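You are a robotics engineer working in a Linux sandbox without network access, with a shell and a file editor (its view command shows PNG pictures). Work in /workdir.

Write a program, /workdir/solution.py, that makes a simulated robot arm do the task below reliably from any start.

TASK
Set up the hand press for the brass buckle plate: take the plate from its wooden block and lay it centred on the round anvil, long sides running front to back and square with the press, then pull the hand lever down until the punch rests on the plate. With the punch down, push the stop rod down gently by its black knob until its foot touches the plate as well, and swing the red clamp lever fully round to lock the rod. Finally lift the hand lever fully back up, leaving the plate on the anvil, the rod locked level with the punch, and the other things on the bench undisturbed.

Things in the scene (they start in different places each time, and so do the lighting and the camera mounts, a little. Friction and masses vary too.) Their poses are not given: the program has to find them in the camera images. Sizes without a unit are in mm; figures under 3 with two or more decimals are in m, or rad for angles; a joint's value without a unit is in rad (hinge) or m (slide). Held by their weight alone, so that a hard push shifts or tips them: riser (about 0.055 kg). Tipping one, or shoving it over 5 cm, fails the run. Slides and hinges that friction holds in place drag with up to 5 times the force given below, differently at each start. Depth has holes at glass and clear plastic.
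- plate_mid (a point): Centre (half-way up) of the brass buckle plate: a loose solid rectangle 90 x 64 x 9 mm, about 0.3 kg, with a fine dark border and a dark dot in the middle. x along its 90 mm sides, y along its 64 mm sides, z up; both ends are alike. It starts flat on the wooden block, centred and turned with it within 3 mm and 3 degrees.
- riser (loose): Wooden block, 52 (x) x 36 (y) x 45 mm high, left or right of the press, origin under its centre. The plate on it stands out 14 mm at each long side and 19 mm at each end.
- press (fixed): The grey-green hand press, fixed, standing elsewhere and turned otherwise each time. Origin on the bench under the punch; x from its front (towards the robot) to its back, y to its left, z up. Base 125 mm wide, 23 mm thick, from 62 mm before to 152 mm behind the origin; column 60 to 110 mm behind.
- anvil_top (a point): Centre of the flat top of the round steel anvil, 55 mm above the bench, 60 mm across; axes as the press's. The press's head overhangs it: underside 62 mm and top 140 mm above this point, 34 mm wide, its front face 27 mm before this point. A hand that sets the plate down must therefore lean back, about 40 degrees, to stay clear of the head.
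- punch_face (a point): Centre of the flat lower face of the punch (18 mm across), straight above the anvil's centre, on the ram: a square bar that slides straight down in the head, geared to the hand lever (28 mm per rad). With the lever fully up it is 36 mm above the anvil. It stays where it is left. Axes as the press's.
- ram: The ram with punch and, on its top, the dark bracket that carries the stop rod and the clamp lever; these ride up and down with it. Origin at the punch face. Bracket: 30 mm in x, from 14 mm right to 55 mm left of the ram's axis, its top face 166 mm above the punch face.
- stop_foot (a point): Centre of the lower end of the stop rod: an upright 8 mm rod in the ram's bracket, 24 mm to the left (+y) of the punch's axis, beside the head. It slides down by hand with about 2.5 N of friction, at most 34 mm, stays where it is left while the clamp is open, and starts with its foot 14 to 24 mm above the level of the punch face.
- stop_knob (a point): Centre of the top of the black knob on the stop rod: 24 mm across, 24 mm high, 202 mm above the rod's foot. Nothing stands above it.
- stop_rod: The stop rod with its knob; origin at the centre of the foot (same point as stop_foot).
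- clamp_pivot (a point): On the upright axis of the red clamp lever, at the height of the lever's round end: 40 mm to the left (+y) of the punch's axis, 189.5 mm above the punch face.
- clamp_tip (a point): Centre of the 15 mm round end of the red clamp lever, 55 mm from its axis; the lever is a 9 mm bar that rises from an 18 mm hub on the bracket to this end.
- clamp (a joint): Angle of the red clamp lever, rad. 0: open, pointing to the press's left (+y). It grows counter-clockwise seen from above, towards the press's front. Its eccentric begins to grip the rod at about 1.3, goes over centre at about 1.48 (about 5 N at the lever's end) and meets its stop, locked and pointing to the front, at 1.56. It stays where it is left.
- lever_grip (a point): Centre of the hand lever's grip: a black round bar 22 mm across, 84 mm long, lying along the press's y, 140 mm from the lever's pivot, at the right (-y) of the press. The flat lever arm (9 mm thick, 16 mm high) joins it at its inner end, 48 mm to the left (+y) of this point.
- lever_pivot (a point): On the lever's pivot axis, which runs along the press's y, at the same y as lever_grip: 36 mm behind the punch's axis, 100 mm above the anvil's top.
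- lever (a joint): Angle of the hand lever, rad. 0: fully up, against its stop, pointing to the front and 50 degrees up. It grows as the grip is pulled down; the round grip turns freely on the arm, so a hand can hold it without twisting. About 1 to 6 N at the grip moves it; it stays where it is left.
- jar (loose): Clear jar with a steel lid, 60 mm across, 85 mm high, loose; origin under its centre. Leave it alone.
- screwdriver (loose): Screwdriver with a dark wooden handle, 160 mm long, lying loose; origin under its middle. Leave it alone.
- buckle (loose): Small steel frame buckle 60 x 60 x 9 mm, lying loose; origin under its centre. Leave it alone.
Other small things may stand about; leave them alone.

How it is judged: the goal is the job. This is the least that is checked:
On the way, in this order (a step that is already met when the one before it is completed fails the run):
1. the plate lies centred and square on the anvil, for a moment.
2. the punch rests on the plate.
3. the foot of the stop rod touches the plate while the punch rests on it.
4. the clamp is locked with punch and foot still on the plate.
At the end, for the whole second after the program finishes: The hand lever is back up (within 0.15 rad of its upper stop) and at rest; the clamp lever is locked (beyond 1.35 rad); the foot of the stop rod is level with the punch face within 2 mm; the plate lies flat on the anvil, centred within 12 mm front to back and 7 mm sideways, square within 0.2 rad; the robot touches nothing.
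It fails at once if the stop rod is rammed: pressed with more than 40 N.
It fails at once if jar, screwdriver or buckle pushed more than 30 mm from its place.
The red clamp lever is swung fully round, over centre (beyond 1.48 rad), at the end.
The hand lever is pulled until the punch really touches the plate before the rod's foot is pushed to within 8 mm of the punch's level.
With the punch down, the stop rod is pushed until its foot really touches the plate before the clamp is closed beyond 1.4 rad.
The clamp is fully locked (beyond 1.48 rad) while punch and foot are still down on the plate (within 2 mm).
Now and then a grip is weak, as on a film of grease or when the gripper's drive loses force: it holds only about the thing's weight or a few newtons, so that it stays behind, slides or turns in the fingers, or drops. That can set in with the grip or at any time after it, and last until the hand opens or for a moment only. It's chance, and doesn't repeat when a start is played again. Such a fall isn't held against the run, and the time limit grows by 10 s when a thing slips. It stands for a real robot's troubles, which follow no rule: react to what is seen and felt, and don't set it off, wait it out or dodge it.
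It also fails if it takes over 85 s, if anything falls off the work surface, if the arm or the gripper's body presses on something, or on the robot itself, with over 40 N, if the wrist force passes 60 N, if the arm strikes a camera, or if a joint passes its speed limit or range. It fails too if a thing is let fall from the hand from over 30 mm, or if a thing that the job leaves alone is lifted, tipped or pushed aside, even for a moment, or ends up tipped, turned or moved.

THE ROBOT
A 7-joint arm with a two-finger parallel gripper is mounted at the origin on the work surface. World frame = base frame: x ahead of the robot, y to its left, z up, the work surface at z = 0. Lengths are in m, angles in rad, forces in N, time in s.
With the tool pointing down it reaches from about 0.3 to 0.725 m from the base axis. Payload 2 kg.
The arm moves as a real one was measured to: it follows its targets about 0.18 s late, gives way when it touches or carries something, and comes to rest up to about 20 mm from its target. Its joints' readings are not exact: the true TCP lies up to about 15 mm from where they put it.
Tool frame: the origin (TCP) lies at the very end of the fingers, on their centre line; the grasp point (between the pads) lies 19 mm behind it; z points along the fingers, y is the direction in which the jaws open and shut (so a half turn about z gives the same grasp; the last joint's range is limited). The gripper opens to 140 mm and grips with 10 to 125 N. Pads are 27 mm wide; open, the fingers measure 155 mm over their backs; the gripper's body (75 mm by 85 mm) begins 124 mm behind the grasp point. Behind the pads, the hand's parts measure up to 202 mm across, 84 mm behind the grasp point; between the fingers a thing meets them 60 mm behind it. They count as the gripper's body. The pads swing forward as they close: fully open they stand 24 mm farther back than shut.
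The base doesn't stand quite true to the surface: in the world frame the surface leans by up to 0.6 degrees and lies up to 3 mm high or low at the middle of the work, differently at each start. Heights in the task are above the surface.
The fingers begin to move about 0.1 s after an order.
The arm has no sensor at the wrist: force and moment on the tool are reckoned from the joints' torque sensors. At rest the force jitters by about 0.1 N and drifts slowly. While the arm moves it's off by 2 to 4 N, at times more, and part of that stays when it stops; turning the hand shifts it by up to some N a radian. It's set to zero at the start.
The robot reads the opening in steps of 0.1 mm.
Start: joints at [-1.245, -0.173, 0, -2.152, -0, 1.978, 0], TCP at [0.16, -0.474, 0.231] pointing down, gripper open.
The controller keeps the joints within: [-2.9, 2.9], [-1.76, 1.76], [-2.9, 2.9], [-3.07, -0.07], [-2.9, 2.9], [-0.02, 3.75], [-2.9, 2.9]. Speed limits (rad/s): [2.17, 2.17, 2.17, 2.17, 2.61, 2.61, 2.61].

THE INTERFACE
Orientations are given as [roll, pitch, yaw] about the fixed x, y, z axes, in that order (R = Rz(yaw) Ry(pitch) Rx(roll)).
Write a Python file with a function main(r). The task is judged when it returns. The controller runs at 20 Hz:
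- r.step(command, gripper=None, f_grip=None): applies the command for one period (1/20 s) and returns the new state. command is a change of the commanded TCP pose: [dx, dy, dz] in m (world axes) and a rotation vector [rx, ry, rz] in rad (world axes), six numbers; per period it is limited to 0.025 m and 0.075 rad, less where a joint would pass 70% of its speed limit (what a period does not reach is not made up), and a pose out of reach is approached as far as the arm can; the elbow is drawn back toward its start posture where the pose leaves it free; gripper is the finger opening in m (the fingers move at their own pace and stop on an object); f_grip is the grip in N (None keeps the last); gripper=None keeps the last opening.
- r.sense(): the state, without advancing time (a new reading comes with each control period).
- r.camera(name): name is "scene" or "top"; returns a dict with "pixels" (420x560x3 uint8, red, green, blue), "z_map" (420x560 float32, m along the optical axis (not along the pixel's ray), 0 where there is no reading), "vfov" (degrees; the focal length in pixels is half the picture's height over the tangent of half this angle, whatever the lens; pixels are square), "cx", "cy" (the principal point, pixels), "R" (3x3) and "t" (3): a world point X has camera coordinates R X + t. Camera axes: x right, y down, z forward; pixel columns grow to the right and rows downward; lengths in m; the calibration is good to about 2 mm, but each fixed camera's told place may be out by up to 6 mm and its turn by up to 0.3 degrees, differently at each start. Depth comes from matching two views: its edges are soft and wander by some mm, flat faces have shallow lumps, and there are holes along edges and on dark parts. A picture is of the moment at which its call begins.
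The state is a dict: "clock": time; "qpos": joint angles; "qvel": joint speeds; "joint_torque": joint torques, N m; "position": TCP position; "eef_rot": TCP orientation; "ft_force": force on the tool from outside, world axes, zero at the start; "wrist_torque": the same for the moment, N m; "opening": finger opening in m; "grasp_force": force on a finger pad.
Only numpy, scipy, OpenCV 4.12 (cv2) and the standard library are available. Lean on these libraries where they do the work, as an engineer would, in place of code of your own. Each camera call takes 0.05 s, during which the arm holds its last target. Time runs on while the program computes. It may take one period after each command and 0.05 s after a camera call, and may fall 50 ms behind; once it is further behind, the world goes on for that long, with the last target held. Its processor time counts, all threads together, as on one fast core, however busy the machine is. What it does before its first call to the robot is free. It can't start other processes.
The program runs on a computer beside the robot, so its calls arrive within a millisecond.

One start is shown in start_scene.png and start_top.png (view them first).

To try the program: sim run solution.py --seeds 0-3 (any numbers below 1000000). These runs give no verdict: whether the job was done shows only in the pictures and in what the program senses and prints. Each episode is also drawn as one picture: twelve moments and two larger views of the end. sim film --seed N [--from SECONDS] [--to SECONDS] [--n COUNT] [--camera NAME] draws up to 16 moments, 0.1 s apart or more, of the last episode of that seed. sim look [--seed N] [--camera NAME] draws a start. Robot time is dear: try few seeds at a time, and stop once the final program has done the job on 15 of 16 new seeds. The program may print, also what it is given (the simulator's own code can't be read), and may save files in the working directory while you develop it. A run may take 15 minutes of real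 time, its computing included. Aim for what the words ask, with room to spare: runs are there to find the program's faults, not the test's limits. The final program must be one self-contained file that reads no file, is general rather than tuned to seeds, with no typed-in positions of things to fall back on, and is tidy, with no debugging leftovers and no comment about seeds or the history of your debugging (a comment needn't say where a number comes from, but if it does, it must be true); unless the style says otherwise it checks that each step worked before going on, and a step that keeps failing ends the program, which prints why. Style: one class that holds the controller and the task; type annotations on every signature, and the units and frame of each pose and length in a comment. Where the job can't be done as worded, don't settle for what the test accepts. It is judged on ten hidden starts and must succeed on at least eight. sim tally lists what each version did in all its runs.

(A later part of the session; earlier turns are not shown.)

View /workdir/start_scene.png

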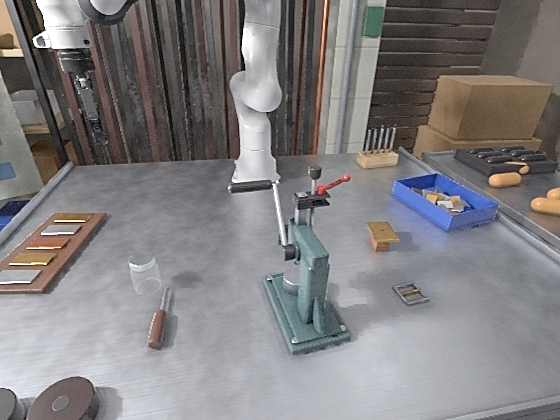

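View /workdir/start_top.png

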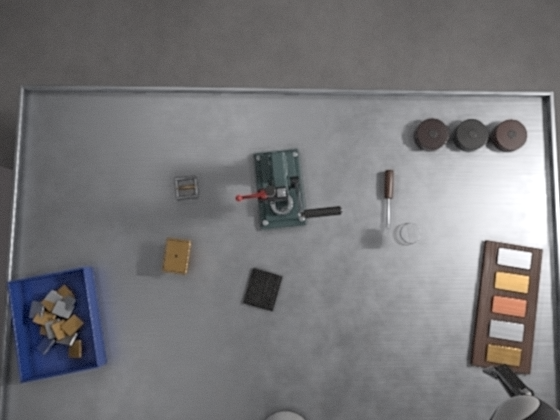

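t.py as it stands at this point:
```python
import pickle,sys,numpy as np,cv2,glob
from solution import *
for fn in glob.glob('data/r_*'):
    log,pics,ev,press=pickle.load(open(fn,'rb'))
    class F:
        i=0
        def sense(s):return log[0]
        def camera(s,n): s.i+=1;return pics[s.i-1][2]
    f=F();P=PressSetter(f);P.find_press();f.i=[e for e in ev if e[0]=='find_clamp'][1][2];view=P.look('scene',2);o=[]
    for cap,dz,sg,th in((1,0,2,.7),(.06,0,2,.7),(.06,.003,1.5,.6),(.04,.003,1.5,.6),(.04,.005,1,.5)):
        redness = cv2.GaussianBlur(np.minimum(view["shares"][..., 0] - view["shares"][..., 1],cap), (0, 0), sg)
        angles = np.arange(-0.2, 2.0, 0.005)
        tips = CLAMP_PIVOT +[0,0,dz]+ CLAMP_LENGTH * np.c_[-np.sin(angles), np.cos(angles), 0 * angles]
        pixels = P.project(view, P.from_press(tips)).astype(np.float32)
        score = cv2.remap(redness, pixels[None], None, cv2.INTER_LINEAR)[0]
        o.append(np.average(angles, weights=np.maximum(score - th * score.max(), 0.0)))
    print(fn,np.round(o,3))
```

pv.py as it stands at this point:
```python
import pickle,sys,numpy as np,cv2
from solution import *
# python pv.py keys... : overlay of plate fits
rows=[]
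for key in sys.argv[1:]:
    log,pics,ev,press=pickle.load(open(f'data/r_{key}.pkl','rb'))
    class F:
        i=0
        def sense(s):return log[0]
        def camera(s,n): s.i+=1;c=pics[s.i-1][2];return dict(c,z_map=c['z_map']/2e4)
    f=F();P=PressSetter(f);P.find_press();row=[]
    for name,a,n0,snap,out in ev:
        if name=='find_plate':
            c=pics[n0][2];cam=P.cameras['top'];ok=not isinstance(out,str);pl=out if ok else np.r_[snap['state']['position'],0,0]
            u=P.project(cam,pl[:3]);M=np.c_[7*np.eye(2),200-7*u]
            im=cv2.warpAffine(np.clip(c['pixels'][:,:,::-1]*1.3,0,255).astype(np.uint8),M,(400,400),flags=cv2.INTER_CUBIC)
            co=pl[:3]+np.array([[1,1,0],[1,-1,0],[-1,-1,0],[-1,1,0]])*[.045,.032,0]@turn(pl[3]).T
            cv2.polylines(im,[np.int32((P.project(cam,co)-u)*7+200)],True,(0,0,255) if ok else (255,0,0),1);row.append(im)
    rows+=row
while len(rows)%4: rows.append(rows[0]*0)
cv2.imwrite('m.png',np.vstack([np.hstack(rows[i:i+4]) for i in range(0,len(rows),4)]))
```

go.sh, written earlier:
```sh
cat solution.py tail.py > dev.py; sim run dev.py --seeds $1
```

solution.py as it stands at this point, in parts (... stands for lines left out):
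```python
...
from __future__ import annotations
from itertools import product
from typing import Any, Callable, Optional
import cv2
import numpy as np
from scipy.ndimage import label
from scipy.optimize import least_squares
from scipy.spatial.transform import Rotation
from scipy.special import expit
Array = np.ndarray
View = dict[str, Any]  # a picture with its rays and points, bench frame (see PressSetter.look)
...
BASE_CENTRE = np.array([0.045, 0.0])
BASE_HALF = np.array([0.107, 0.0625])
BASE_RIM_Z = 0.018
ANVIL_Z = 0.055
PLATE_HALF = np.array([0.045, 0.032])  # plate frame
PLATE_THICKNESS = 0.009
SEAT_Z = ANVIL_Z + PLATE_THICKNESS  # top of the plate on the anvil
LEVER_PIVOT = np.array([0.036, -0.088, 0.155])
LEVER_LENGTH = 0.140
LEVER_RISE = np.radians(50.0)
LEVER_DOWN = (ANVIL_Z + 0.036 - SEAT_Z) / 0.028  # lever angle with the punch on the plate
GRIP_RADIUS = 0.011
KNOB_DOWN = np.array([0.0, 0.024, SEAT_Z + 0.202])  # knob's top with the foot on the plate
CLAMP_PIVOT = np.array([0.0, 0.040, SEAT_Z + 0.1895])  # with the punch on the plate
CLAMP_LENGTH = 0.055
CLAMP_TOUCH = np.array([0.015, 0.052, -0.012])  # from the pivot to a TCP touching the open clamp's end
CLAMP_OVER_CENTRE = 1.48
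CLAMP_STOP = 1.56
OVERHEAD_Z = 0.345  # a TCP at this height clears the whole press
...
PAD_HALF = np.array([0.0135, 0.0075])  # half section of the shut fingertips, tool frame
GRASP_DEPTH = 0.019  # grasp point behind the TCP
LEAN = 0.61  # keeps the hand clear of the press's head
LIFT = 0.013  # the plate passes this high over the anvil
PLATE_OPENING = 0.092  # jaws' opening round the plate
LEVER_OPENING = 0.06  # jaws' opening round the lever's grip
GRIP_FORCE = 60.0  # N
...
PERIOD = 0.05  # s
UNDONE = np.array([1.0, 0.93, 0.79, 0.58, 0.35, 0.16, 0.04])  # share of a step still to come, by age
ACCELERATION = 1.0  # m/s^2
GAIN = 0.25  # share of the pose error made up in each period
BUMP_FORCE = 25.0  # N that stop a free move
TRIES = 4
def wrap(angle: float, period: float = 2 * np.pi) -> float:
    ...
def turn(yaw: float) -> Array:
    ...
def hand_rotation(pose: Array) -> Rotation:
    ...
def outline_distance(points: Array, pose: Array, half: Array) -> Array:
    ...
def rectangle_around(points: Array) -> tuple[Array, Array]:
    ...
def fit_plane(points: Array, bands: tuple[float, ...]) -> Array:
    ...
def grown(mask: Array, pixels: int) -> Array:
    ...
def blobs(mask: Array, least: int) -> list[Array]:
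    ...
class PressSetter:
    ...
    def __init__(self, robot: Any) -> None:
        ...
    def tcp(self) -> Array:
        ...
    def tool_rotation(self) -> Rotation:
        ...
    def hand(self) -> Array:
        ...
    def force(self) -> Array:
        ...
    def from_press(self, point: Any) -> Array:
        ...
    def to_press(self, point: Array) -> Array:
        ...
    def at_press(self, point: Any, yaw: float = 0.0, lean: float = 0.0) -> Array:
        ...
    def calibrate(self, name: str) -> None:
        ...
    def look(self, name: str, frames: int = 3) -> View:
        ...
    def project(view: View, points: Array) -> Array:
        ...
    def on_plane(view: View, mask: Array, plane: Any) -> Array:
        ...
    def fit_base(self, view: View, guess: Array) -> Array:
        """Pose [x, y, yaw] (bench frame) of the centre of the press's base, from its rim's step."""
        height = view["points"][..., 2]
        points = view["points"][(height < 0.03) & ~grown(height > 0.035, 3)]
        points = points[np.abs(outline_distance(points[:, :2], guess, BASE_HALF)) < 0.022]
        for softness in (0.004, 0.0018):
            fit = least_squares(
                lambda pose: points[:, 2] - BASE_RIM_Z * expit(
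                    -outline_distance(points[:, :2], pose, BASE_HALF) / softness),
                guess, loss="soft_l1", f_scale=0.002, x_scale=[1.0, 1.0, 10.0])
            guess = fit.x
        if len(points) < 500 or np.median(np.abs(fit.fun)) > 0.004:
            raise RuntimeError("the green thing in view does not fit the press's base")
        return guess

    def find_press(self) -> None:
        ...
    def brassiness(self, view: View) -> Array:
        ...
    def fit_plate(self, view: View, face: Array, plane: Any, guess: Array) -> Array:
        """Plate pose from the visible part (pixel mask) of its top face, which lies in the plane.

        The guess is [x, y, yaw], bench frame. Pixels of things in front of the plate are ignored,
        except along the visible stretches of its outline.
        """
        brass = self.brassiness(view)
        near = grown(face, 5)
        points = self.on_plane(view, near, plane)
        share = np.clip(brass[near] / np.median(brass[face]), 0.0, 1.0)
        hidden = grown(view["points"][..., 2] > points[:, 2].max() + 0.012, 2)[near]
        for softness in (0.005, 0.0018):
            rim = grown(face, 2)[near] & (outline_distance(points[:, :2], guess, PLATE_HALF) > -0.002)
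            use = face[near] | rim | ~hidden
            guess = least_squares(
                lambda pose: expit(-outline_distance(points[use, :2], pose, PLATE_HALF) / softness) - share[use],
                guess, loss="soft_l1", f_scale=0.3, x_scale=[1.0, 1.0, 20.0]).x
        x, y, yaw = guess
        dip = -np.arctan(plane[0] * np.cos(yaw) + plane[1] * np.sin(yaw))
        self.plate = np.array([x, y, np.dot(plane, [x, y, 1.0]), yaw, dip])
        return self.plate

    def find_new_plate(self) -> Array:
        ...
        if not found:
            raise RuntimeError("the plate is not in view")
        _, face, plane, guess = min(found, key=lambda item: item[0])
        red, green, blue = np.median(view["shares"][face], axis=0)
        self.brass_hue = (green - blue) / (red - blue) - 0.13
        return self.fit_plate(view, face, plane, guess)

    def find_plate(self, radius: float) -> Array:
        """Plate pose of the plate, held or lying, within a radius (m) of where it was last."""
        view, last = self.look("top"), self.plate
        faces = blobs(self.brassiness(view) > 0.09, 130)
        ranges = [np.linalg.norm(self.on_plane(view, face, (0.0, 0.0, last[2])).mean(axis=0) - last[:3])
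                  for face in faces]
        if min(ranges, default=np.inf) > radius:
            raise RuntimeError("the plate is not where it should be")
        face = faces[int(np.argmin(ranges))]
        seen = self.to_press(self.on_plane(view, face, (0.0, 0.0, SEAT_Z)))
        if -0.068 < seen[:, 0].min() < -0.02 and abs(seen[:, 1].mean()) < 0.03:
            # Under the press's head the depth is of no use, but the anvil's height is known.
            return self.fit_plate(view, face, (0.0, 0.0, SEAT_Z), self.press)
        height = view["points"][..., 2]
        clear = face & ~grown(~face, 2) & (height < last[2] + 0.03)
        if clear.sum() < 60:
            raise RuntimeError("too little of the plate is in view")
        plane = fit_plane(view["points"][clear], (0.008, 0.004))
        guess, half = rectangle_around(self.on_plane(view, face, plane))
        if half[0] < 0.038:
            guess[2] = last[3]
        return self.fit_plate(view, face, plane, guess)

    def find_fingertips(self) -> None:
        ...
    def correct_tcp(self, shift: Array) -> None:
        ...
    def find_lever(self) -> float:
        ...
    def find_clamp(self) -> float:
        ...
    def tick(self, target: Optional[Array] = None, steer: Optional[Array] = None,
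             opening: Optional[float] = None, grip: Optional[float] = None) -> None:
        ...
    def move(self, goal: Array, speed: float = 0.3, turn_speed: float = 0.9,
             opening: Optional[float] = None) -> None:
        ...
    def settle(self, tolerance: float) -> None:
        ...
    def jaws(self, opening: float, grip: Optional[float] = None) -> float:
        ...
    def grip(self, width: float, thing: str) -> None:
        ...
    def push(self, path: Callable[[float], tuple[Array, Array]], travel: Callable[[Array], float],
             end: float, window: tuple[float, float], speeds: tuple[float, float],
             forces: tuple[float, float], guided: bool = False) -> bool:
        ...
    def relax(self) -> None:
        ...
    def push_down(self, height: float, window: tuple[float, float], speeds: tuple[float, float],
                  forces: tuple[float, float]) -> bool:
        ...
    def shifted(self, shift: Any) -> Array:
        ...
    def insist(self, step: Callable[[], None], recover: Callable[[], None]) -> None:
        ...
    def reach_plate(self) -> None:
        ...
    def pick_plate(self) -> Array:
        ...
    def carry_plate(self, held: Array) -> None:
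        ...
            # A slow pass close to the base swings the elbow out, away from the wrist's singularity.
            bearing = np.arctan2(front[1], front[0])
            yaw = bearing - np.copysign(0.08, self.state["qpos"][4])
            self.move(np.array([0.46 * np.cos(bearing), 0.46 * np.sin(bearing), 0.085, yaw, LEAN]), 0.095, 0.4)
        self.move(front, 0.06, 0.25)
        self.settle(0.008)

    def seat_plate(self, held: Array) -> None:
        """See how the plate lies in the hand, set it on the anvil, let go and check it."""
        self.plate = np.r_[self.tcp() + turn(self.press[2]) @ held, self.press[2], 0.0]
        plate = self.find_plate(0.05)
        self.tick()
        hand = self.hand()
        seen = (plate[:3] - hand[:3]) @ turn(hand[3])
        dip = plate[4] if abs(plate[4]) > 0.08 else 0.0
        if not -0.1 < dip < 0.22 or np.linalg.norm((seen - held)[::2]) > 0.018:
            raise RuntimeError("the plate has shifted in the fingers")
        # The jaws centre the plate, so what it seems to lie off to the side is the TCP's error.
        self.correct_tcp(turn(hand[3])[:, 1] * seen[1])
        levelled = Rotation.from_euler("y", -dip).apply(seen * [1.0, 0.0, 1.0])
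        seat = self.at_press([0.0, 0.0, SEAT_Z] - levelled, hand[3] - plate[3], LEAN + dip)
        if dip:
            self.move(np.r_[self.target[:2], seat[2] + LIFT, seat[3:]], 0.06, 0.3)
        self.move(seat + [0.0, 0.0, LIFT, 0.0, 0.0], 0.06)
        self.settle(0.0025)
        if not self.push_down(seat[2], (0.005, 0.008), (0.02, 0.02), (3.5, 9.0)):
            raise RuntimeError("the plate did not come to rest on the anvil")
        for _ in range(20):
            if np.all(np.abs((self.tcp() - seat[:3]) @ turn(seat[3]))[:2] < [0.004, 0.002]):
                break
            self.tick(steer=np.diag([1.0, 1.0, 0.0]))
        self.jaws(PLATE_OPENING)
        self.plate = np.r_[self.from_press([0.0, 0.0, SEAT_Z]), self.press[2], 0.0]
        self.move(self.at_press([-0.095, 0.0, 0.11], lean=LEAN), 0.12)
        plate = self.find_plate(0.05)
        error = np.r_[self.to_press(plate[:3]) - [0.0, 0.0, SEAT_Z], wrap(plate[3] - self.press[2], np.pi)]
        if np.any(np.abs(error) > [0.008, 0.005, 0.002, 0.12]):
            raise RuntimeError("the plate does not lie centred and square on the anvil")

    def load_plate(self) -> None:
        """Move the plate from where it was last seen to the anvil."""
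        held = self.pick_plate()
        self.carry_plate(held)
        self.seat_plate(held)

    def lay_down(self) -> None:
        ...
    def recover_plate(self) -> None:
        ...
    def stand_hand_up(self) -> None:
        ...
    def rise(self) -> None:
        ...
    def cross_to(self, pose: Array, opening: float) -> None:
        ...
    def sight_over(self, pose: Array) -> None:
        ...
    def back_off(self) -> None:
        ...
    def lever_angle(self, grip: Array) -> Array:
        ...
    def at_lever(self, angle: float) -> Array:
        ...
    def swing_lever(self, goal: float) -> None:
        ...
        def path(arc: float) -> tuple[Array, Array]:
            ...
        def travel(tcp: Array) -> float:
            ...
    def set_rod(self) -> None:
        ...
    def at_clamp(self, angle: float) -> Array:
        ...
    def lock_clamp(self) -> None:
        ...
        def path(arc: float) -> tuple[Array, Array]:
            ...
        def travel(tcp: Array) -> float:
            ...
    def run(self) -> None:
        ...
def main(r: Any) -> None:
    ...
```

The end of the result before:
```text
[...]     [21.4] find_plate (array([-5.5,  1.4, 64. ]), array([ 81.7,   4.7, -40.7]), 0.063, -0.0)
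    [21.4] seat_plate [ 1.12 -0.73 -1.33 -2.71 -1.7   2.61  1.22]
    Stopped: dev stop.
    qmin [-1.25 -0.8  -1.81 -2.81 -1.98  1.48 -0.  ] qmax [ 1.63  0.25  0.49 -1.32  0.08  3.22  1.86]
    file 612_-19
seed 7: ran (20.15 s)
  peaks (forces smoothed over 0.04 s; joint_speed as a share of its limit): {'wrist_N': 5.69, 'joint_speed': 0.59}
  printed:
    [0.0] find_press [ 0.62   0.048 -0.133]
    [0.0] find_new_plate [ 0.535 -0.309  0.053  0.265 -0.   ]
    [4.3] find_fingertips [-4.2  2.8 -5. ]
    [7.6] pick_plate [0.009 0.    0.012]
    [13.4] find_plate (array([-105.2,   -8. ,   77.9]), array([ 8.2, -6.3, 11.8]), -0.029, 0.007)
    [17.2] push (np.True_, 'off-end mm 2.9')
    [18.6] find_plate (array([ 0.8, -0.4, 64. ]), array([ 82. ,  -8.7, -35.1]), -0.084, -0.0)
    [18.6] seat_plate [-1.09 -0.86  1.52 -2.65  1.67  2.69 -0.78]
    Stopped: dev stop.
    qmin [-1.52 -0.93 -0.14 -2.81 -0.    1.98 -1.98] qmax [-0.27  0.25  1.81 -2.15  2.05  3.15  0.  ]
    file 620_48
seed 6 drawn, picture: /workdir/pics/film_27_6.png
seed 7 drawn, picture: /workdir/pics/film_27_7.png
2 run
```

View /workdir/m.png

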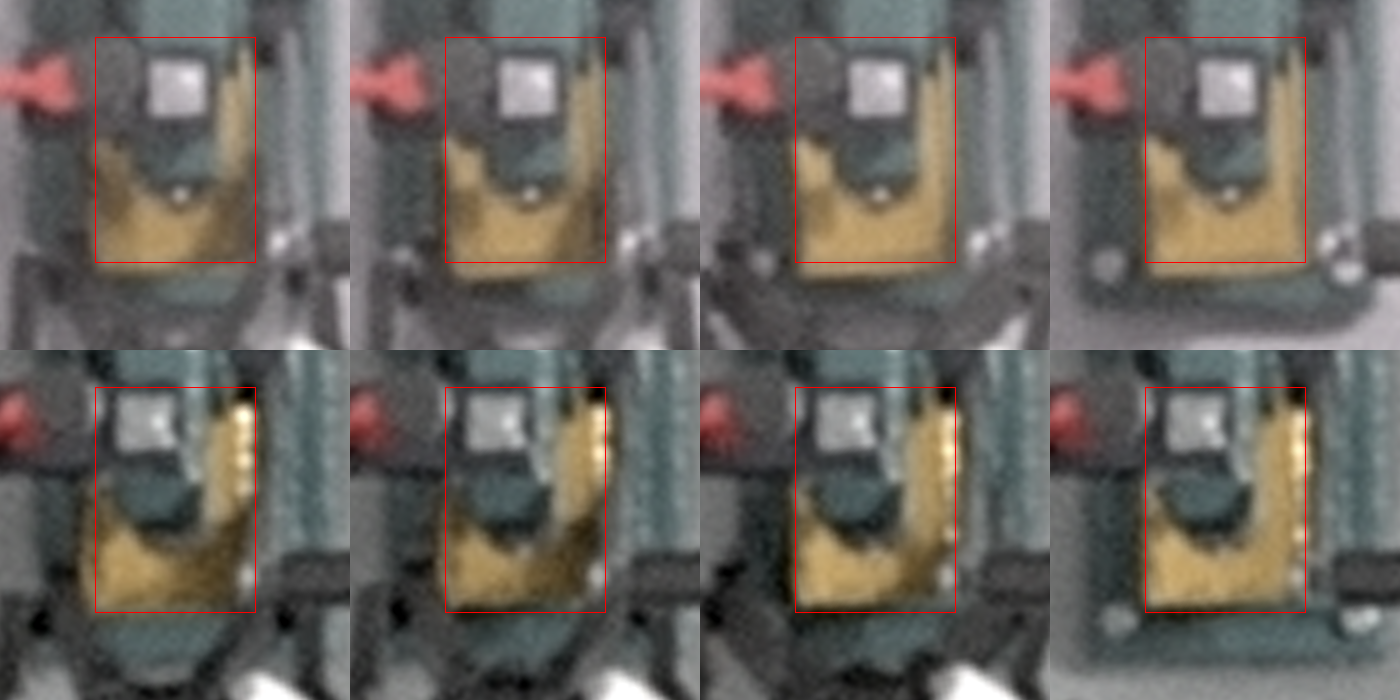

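```bash
cd /workdir; python3 - <<'E'
s=open('solution.py').read()
def rep(a,b):
    global s
    assert s.count(a)==1,(s.count(a),a); s=s.replace(a,b)
def between(a,b,new):
    global s
    i=s.index(a);j=s.index(b,i) if b else len(s);s=s[:i]+new+s[j:]
between("        for softness in (0.005, 0.0018):\n            rim","        dip = -np.arctan",'''        fit = np.r_[guess, 0.0]  # the last is how far the colour bleeds beyond the outline, m

        def misfit(trial: Array, use: Array, softness: float) -> Array:
            outside = outline_distance(points[use, :2], trial, PLATE_HALF) - trial[3]
            return np.r_[expit(-outside / softness) - share[use], trial[3] / 0.002]

        for softness in (0.004, 0.002, 0.002):
            rim = grown(face, 2)[near] & (outline_distance(points[:, :2], fit, PLATE_HALF) > -0.002)
            inner = outline_distance(points[:, :2], fit, PLATE_HALF) < -0.002
            use = (face[near] & ~(hidden & inner & (share < 0.9))) | rim | ~hidden
            fit = least_squares(misfit, fit, args=(use, softness), loss="soft_l1", f_scale=0.3,
                                x_scale=[1.0, 1.0, 20.0, 1.0]).x
        x, y, yaw, _ = fit
''')
rep('''    def find_plate(self, radius: float) -> Array:
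        """Plate pose of the plate, held or lying, within a radius (m) of where it was last."""''','''    def find_plate(self, radius: float, lift: float = 0.0) -> Array:
        """Plate pose of the plate, held or lying, within a radius (m) of where it was last.

        Under the press's head the depth is of no use: there the plate is taken to be level, and
        lifted so far (m) above the anvil.
        """''')
between("        seen = self.to_press(self.on_plane(view, face, (0.0, 0.0, SEAT_Z)))",'        height = view["points"][..., 2]\n        clear','''        plane = (0.0, 0.0, SEAT_Z + lift)
        seen = self.to_press(self.on_plane(view, face, plane))
        if -0.068 < seen[:, 0].min() < -0.02 and abs(seen[:, 1].mean()) < 0.03:
            return self.fit_plate(view, face, plane, self.press)
''')
between("    def seat_plate","    def load_plate",'''    def aim_plate(self, held: Array) -> Array:
        """See how the plate really lies in the hand; return the hand pose that seats it."""
        self.plate = np.r_[self.tcp() + turn(self.press[2]) @ held, self.press[2], 0.0]
        plate = self.find_plate(0.05)
        self.tick()
        hand = self.hand()
        seen = (plate[:3] - hand[:3]) @ turn(hand[3])
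        dip = plate[4] if abs(plate[4]) > 0.08 else 0.0
        if not -0.1 < dip < 0.22 or np.linalg.norm((seen - held)[::2]) > 0.018:
            raise RuntimeError("the plate has shifted in the fingers")
        # The jaws centre the plate, so what it seems to lie off to the side is the TCP's error.
        self.correct_tcp(turn(hand[3])[:, 1] * seen[1])
        levelled = Rotation.from_euler("y", -dip).apply(seen * [1.0, 0.0, 1.0])
        seat = self.at_press([0.0, 0.0, SEAT_Z] - levelled, hand[3] - plate[3], LEAN + dip)
        if dip:
            self.move(np.r_[self.target[:2], seat[2] + LIFT, seat[3:]], 0.06, 0.3)
        return seat

    def seat_plate(self, seat: Array) -> None:
        """Slide the plate under the punch, centre it by sight, and lower it to the seating hand pose."""
        above = seat + [0.0, 0.0, LIFT, 0.0, 0.0]
        self.move(above, 0.06)
        self.settle(0.008)
        self.plate = np.r_[self.from_press([0.0, 0.0, SEAT_Z]), self.press[2], 0.0]
        plate = self.find_plate(0.05, self.tcp()[2] - seat[2])
        self.tick()
        error = (plate[:2] - self.press[:2]) - (self.tcp() - seat[:3])[:2]
        if np.linalg.norm(error) > 0.015:
            raise RuntimeError("the plate has shifted in the fingers")
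        self.correct_tcp(np.r_[error, 0.0])
        self.move(above)
        self.settle(0.002)
        if not self.push_down(seat[2], (0.005, 0.008), (0.02, 0.02), (3.5, 9.0)):
            raise RuntimeError("the plate did not come to rest on the anvil")

    def leave_plate(self) -> None:
        """Let go of the plate, draw back, and check how it lies on the anvil."""
        self.jaws(PLATE_OPENING)
        self.move(self.at_press([-0.095, 0.0, 0.11], lean=LEAN), 0.11)
        plate = self.find_plate(0.05)
        error = np.r_[self.to_press(plate[:3]) - [0.0, 0.0, SEAT_Z], wrap(plate[3] - self.press[2], np.pi)]
        if np.any(np.abs(error) > [0.008, 0.005, 0.002, 0.13]):
            raise RuntimeError("the plate does not lie centred and square on the anvil")

''')
rep("        self.seat_plate(held)\n","        self.seat_plate(self.aim_plate(held))\n        self.leave_plate()\n")
open('solution.py','w').write(s)
E
cat > t.py <<'E'
import pickle,sys,numpy as np,cv2,glob
from solution import *
np.set_printoptions(suppress=True)
for fn in glob.glob('data/r_*'):
    log,pics,ev,press=pickle.load(open(fn,'rb'))
    class F:
        i=0
        def sense(s):return log[0]
        def camera(s,n): s.i+=1;c=pics[s.i-1][2];return dict(c,z_map=c['z_map']/2e4)
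    f=F();P=PressSetter(f);P.find_press();P.find_new_plate()
    for name,a,n0,snap,out in ev:
        if name=='find_plate':
            f.i=n0;P.plate=out;o=P.find_plate(.05);print(fn,*[np.round(np.r_[P.to_press(x[:3])*1e3,x[3]-P.press[2]],3) for x in(out,o)])
E
python3 t.py
```

```text
data/r_620_48.pkl [-105.187   -8.012   77.852   -0.029] [-105.243   -8.029   77.854   -0.028]
data/r_620_48.pkl [ 0.851 -0.355 64.    -0.084] [ 1.513 -0.115 64.    -0.07 ]
data/r_612_-19.pkl [-102.561    2.028   78.66    -0.038] [-102.654    2.017   78.665   -0.036]
data/r_612_-19.pkl [-5.473  1.429 64.     0.063] [-4.174  1.816 64.     0.075]
data/r_607_63.pkl [-166.415 -155.286    9.05    -0.133] [-166.447 -155.283    9.049   -0.133]
data/r_607_63.pkl [-102.81    -0.062   76.801    0.031] [-103.015   -0.164   76.804    0.032]
data/r_607_63.pkl [ 1.283 -4.327 64.     0.017] [ 1.245 -4.294 64.     0.008]
data/r_635_6.pkl [-100.476   -7.116   74.957   -0.016] [-100.556   -7.105   74.965   -0.018]
```

```bash
cd /workdir; python3 - <<'E'
s=open('solution.py').read()
def rep(a,b):
    global s
    assert s.count(a)==1,(s.count(a),a); s=s.replace(a,b)
rep('''        near = grown(face, 5)
''','''        lever = LEVER_PIVOT + [0.0, LEVER_ARM_SIDE, 0.0] + np.outer(
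            [0.0, LEVER_LENGTH], [-np.cos(LEVER_RISE), 0.0, np.sin(LEVER_RISE)])
        ends = np.rint(16 * self.project(view, self.from_press(lever))).astype(int).tolist()
        near = grown(face, 5) & (cv2.line(np.zeros(face.shape, np.uint8), *ends, 1, 5, shift=4) == 0)
''')
rep("LEVER_RISE = np","LEVER_ARM_SIDE = 0.048  # the lever's arm lies so far to the left of the grip's centre\nLEVER_RISE = np")
rep("        except along the visible stretches of its outline.","        except along its outline, where only the raised lever's arm is allowed for.")
open('solution.py','w').write(s)
E
python3 t.py; cat > faults.py <<'E'
FAULTS=[((635,6),(lambda P,p:P.least_opening>.04 and abs(p[1])<.02 and p[0]>-.06,.075,6)),
((613,-20),(lambda P,p:P.least_opening>.04 and abs(p[1])<.02 and p[0]>-.12,.075,6)),]
def _end(self): raise RuntimeError('dev stop')
PressSetter.stand_hand_up=_end
E
bash go.sh 1,4,6 faults.py; python3 pv.py 607_63 635_6 612_-19
```

View /workdir/m.png

```text
data/r_620_48.pkl [-105.187   -8.012   77.852   -0.029] [-105.243   -8.029   77.854   -0.028]
data/r_620_48.pkl [ 0.851 -0.355 64.    -0.084] [ 0.613  3.198 64.     0.014]
data/r_612_-19.pkl [-102.561    2.028   78.66    -0.038] [-102.654    2.017   78.665   -0.036]
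data/r_612_-19.pkl [-5.473  1.429 64.     0.063] [-4.175  1.818 64.     0.075]
data/r_607_63.pkl [-166.415 -155.286    9.05    -0.133] [-166.447 -155.283    9.049   -0.133]
data/r_607_63.pkl [-102.81    -0.062   76.801    0.031] [-103.015   -0.164   76.804    0.032]
data/r_607_63.pkl [ 1.283 -4.327 64.     0.017] [ 0.614 -4.865 64.    -0.038]
data/r_635_6.pkl [-100.476   -7.116   74.957   -0.016] [-100.556   -7.105   74.965   -0.018]
seed 1: ran (22.55 s, 0.05 s of it while the program computed)
  peaks (forces smoothed over 0.04 s; joint_speed as a share of its limit): {'wrist_N': 4.88, 'joint_speed': 0.59}
  printed:
    [0.0] find_press [0.607 0.063 0.216]
    [0.0] find_new_plate [ 0.509 -0.32   0.054 -0.091 -0.   ]
    [4.5] find_fingertips [-10.8  11.8 -10.5]
    [7.4] pick_plate [0.009 0.    0.012]
    [13.1] find_plate (array([-106.6,   -0.5,   76.3]), array([ 6.4, -2.6, 12.1]), -0.013, 0.017)
    [15.4] find_plate (array([-1.3, -1.9, 75.5]), array([ 4.9, -0.4, 11.8]), -0.032, -0.0)
    [19.7] push (np.True_, 'off-end mm -0.8')
    [19.7] seat_plate [ 0.19  0.18  0.03 -2.35  1.77  3.13 -1.78]
    [21.1] find_plate (array([ 1.8, -1.8, 64. ]), array([ 77.4,  -7. , -36.3]), -0.019, -0.0)
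    Stopped: dev stop.
    qmin [-1.25 -0.32 -0.18 -2.8  -0.    1.98 -1.87] qmax [ 0.26  0.19  0.8  -2.15  1.89  3.2   0.  ]
    file 607_63
seed 4: ran (34.38 s, 0.12 s of it while the program computed)
  peaks (forces smoothed over 0.04 s; joint_speed as a share of its limit): {'wrist_N': 17.93, 'joint_speed': 0.73}
  printed:
    [0.0] find_press [ 0.635  0.006 -0.187]
    [0.0] find_new_plate [ 0.538 -0.3    0.053 -0.196 -0.   ]
    [4.9] find_fingertips [-7.1  7.  -8.6]
    [7.8] pick_plate [0.009 0.    0.012]
    [13.4] find_plate (array([-99.5,  -7.3,  78.7]), array([13.2, -6.2, 11.8]), -0.021, 0.041)
    [14.8] INJECT
    [15.3] seat_plate !! the load has slipped out of the fingers
    Trying again: the load has slipped out of the fingers.
    [18.6] find_plate (array([-169.5,   -9.2,    8.8]), array([ -24.1,  -10. , -100.8]), -0.215, -0.02)
    [18.6] recover_plate [-0.85 -0.68  1.3  -2.8   1.41  2.88 -0.6 ]
    [23.5] push (np.True_, 'off-end mm 4.6')
    [25.2] pick_plate [0.    0.    0.005]
    [27.4] find_plate (array([-102.6,    0.8,   79.8]), array([-1. , -2.5,  3.8]), -0.034, 0.064)
    [29.6] find_plate (array([-1.7,  2.2, 79.3]), array([-0.7,  1.7,  4.9]), -0.079, -0.0)
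    [31.4] push (np.True_, 'off-end mm 1.8')
    [31.4] seat_plate [-2.42 -0.27  2.42 -2.51 -0.28  3.32  0.51]
    [32.9] find_plate (array([ 0.9,  1.8, 64. ]), array([ 58.4,  -1.4, -29.6]), -0.008, -0.0)
    Stopped: dev stop.
    qmin [-2.43 -0.91 -0.16 -2.92 -0.37  1.98 -1.84] qmax [-0.25  0.18  2.42 -2.15  1.92  3.54  0.61]
    file 635_6
seed 6: ran (31.65 s)
  peaks (forces smoothed over 0.04 s; joint_speed as a share of its limit): {'wrist_N': 26.87, 'joint_speed': 0.72}
  printed:
    [0.0] find_press [ 0.612 -0.019 -0.047]
    [0.0] find_new_plate [ 0.559  0.3    0.053 -0.17  -0.   ]
    [6.9] find_fingertips [-9.  -5.2 -6.8]
    [10.2] pick_plate [0.009 0.    0.012]
    [14.9] INJECT
    Trying again: the load has slipped out of the fingers.
    [17.1] find_plate (array([-110. ,   -3.2,    8.2]), array([  33. ,   -6.5, -100.9]), 0.136, 0.016)
    [17.1] recover_plate [ 0.57 -0.52 -0.85 -2.88 -1.53  2.92  1.18]
    [21.3] push (np.True_, 'off-end mm 3.6')
    [23.1] pick_plate [0.    0.    0.005]
    [24.8] find_plate (array([-107.4,    4.3,   77.7]), array([-1.8,  5.3,  6.4]), -0.022, 0.045)
    [27.0] find_plate (array([-1.7,  2. , 77.9]), array([-2.1, -0.5,  6.2]), 0.077, -0.0)
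    [28.8] push (np.True_, 'off-end mm 1.0')
    [28.8] seat_plate [ 1.63 -0.77 -1.78 -2.4  -1.84  2.63  1.25]
    [30.2] find_plate (array([ 1.9,  1.6, 64. ]), array([ 86.5,   5.4, -36.3]), 0.064, -0.0)
    Stopped: dev stop.
    qmin [-1.25 -0.9  -1.78 -2.88 -2.2   1.48 -0.  ] qmax [ 1.64  0.25  0.49 -1.32  0.08  3.22  1.86]
    file 612_-19
seed 1 drawn, picture: /workdir/pics/film_30_1.png
seed 4 drawn, picture: /workdir/pics/film_30_4.png
seed 6 drawn, picture: /workdir/pics/film_30_6.png
3 run
```

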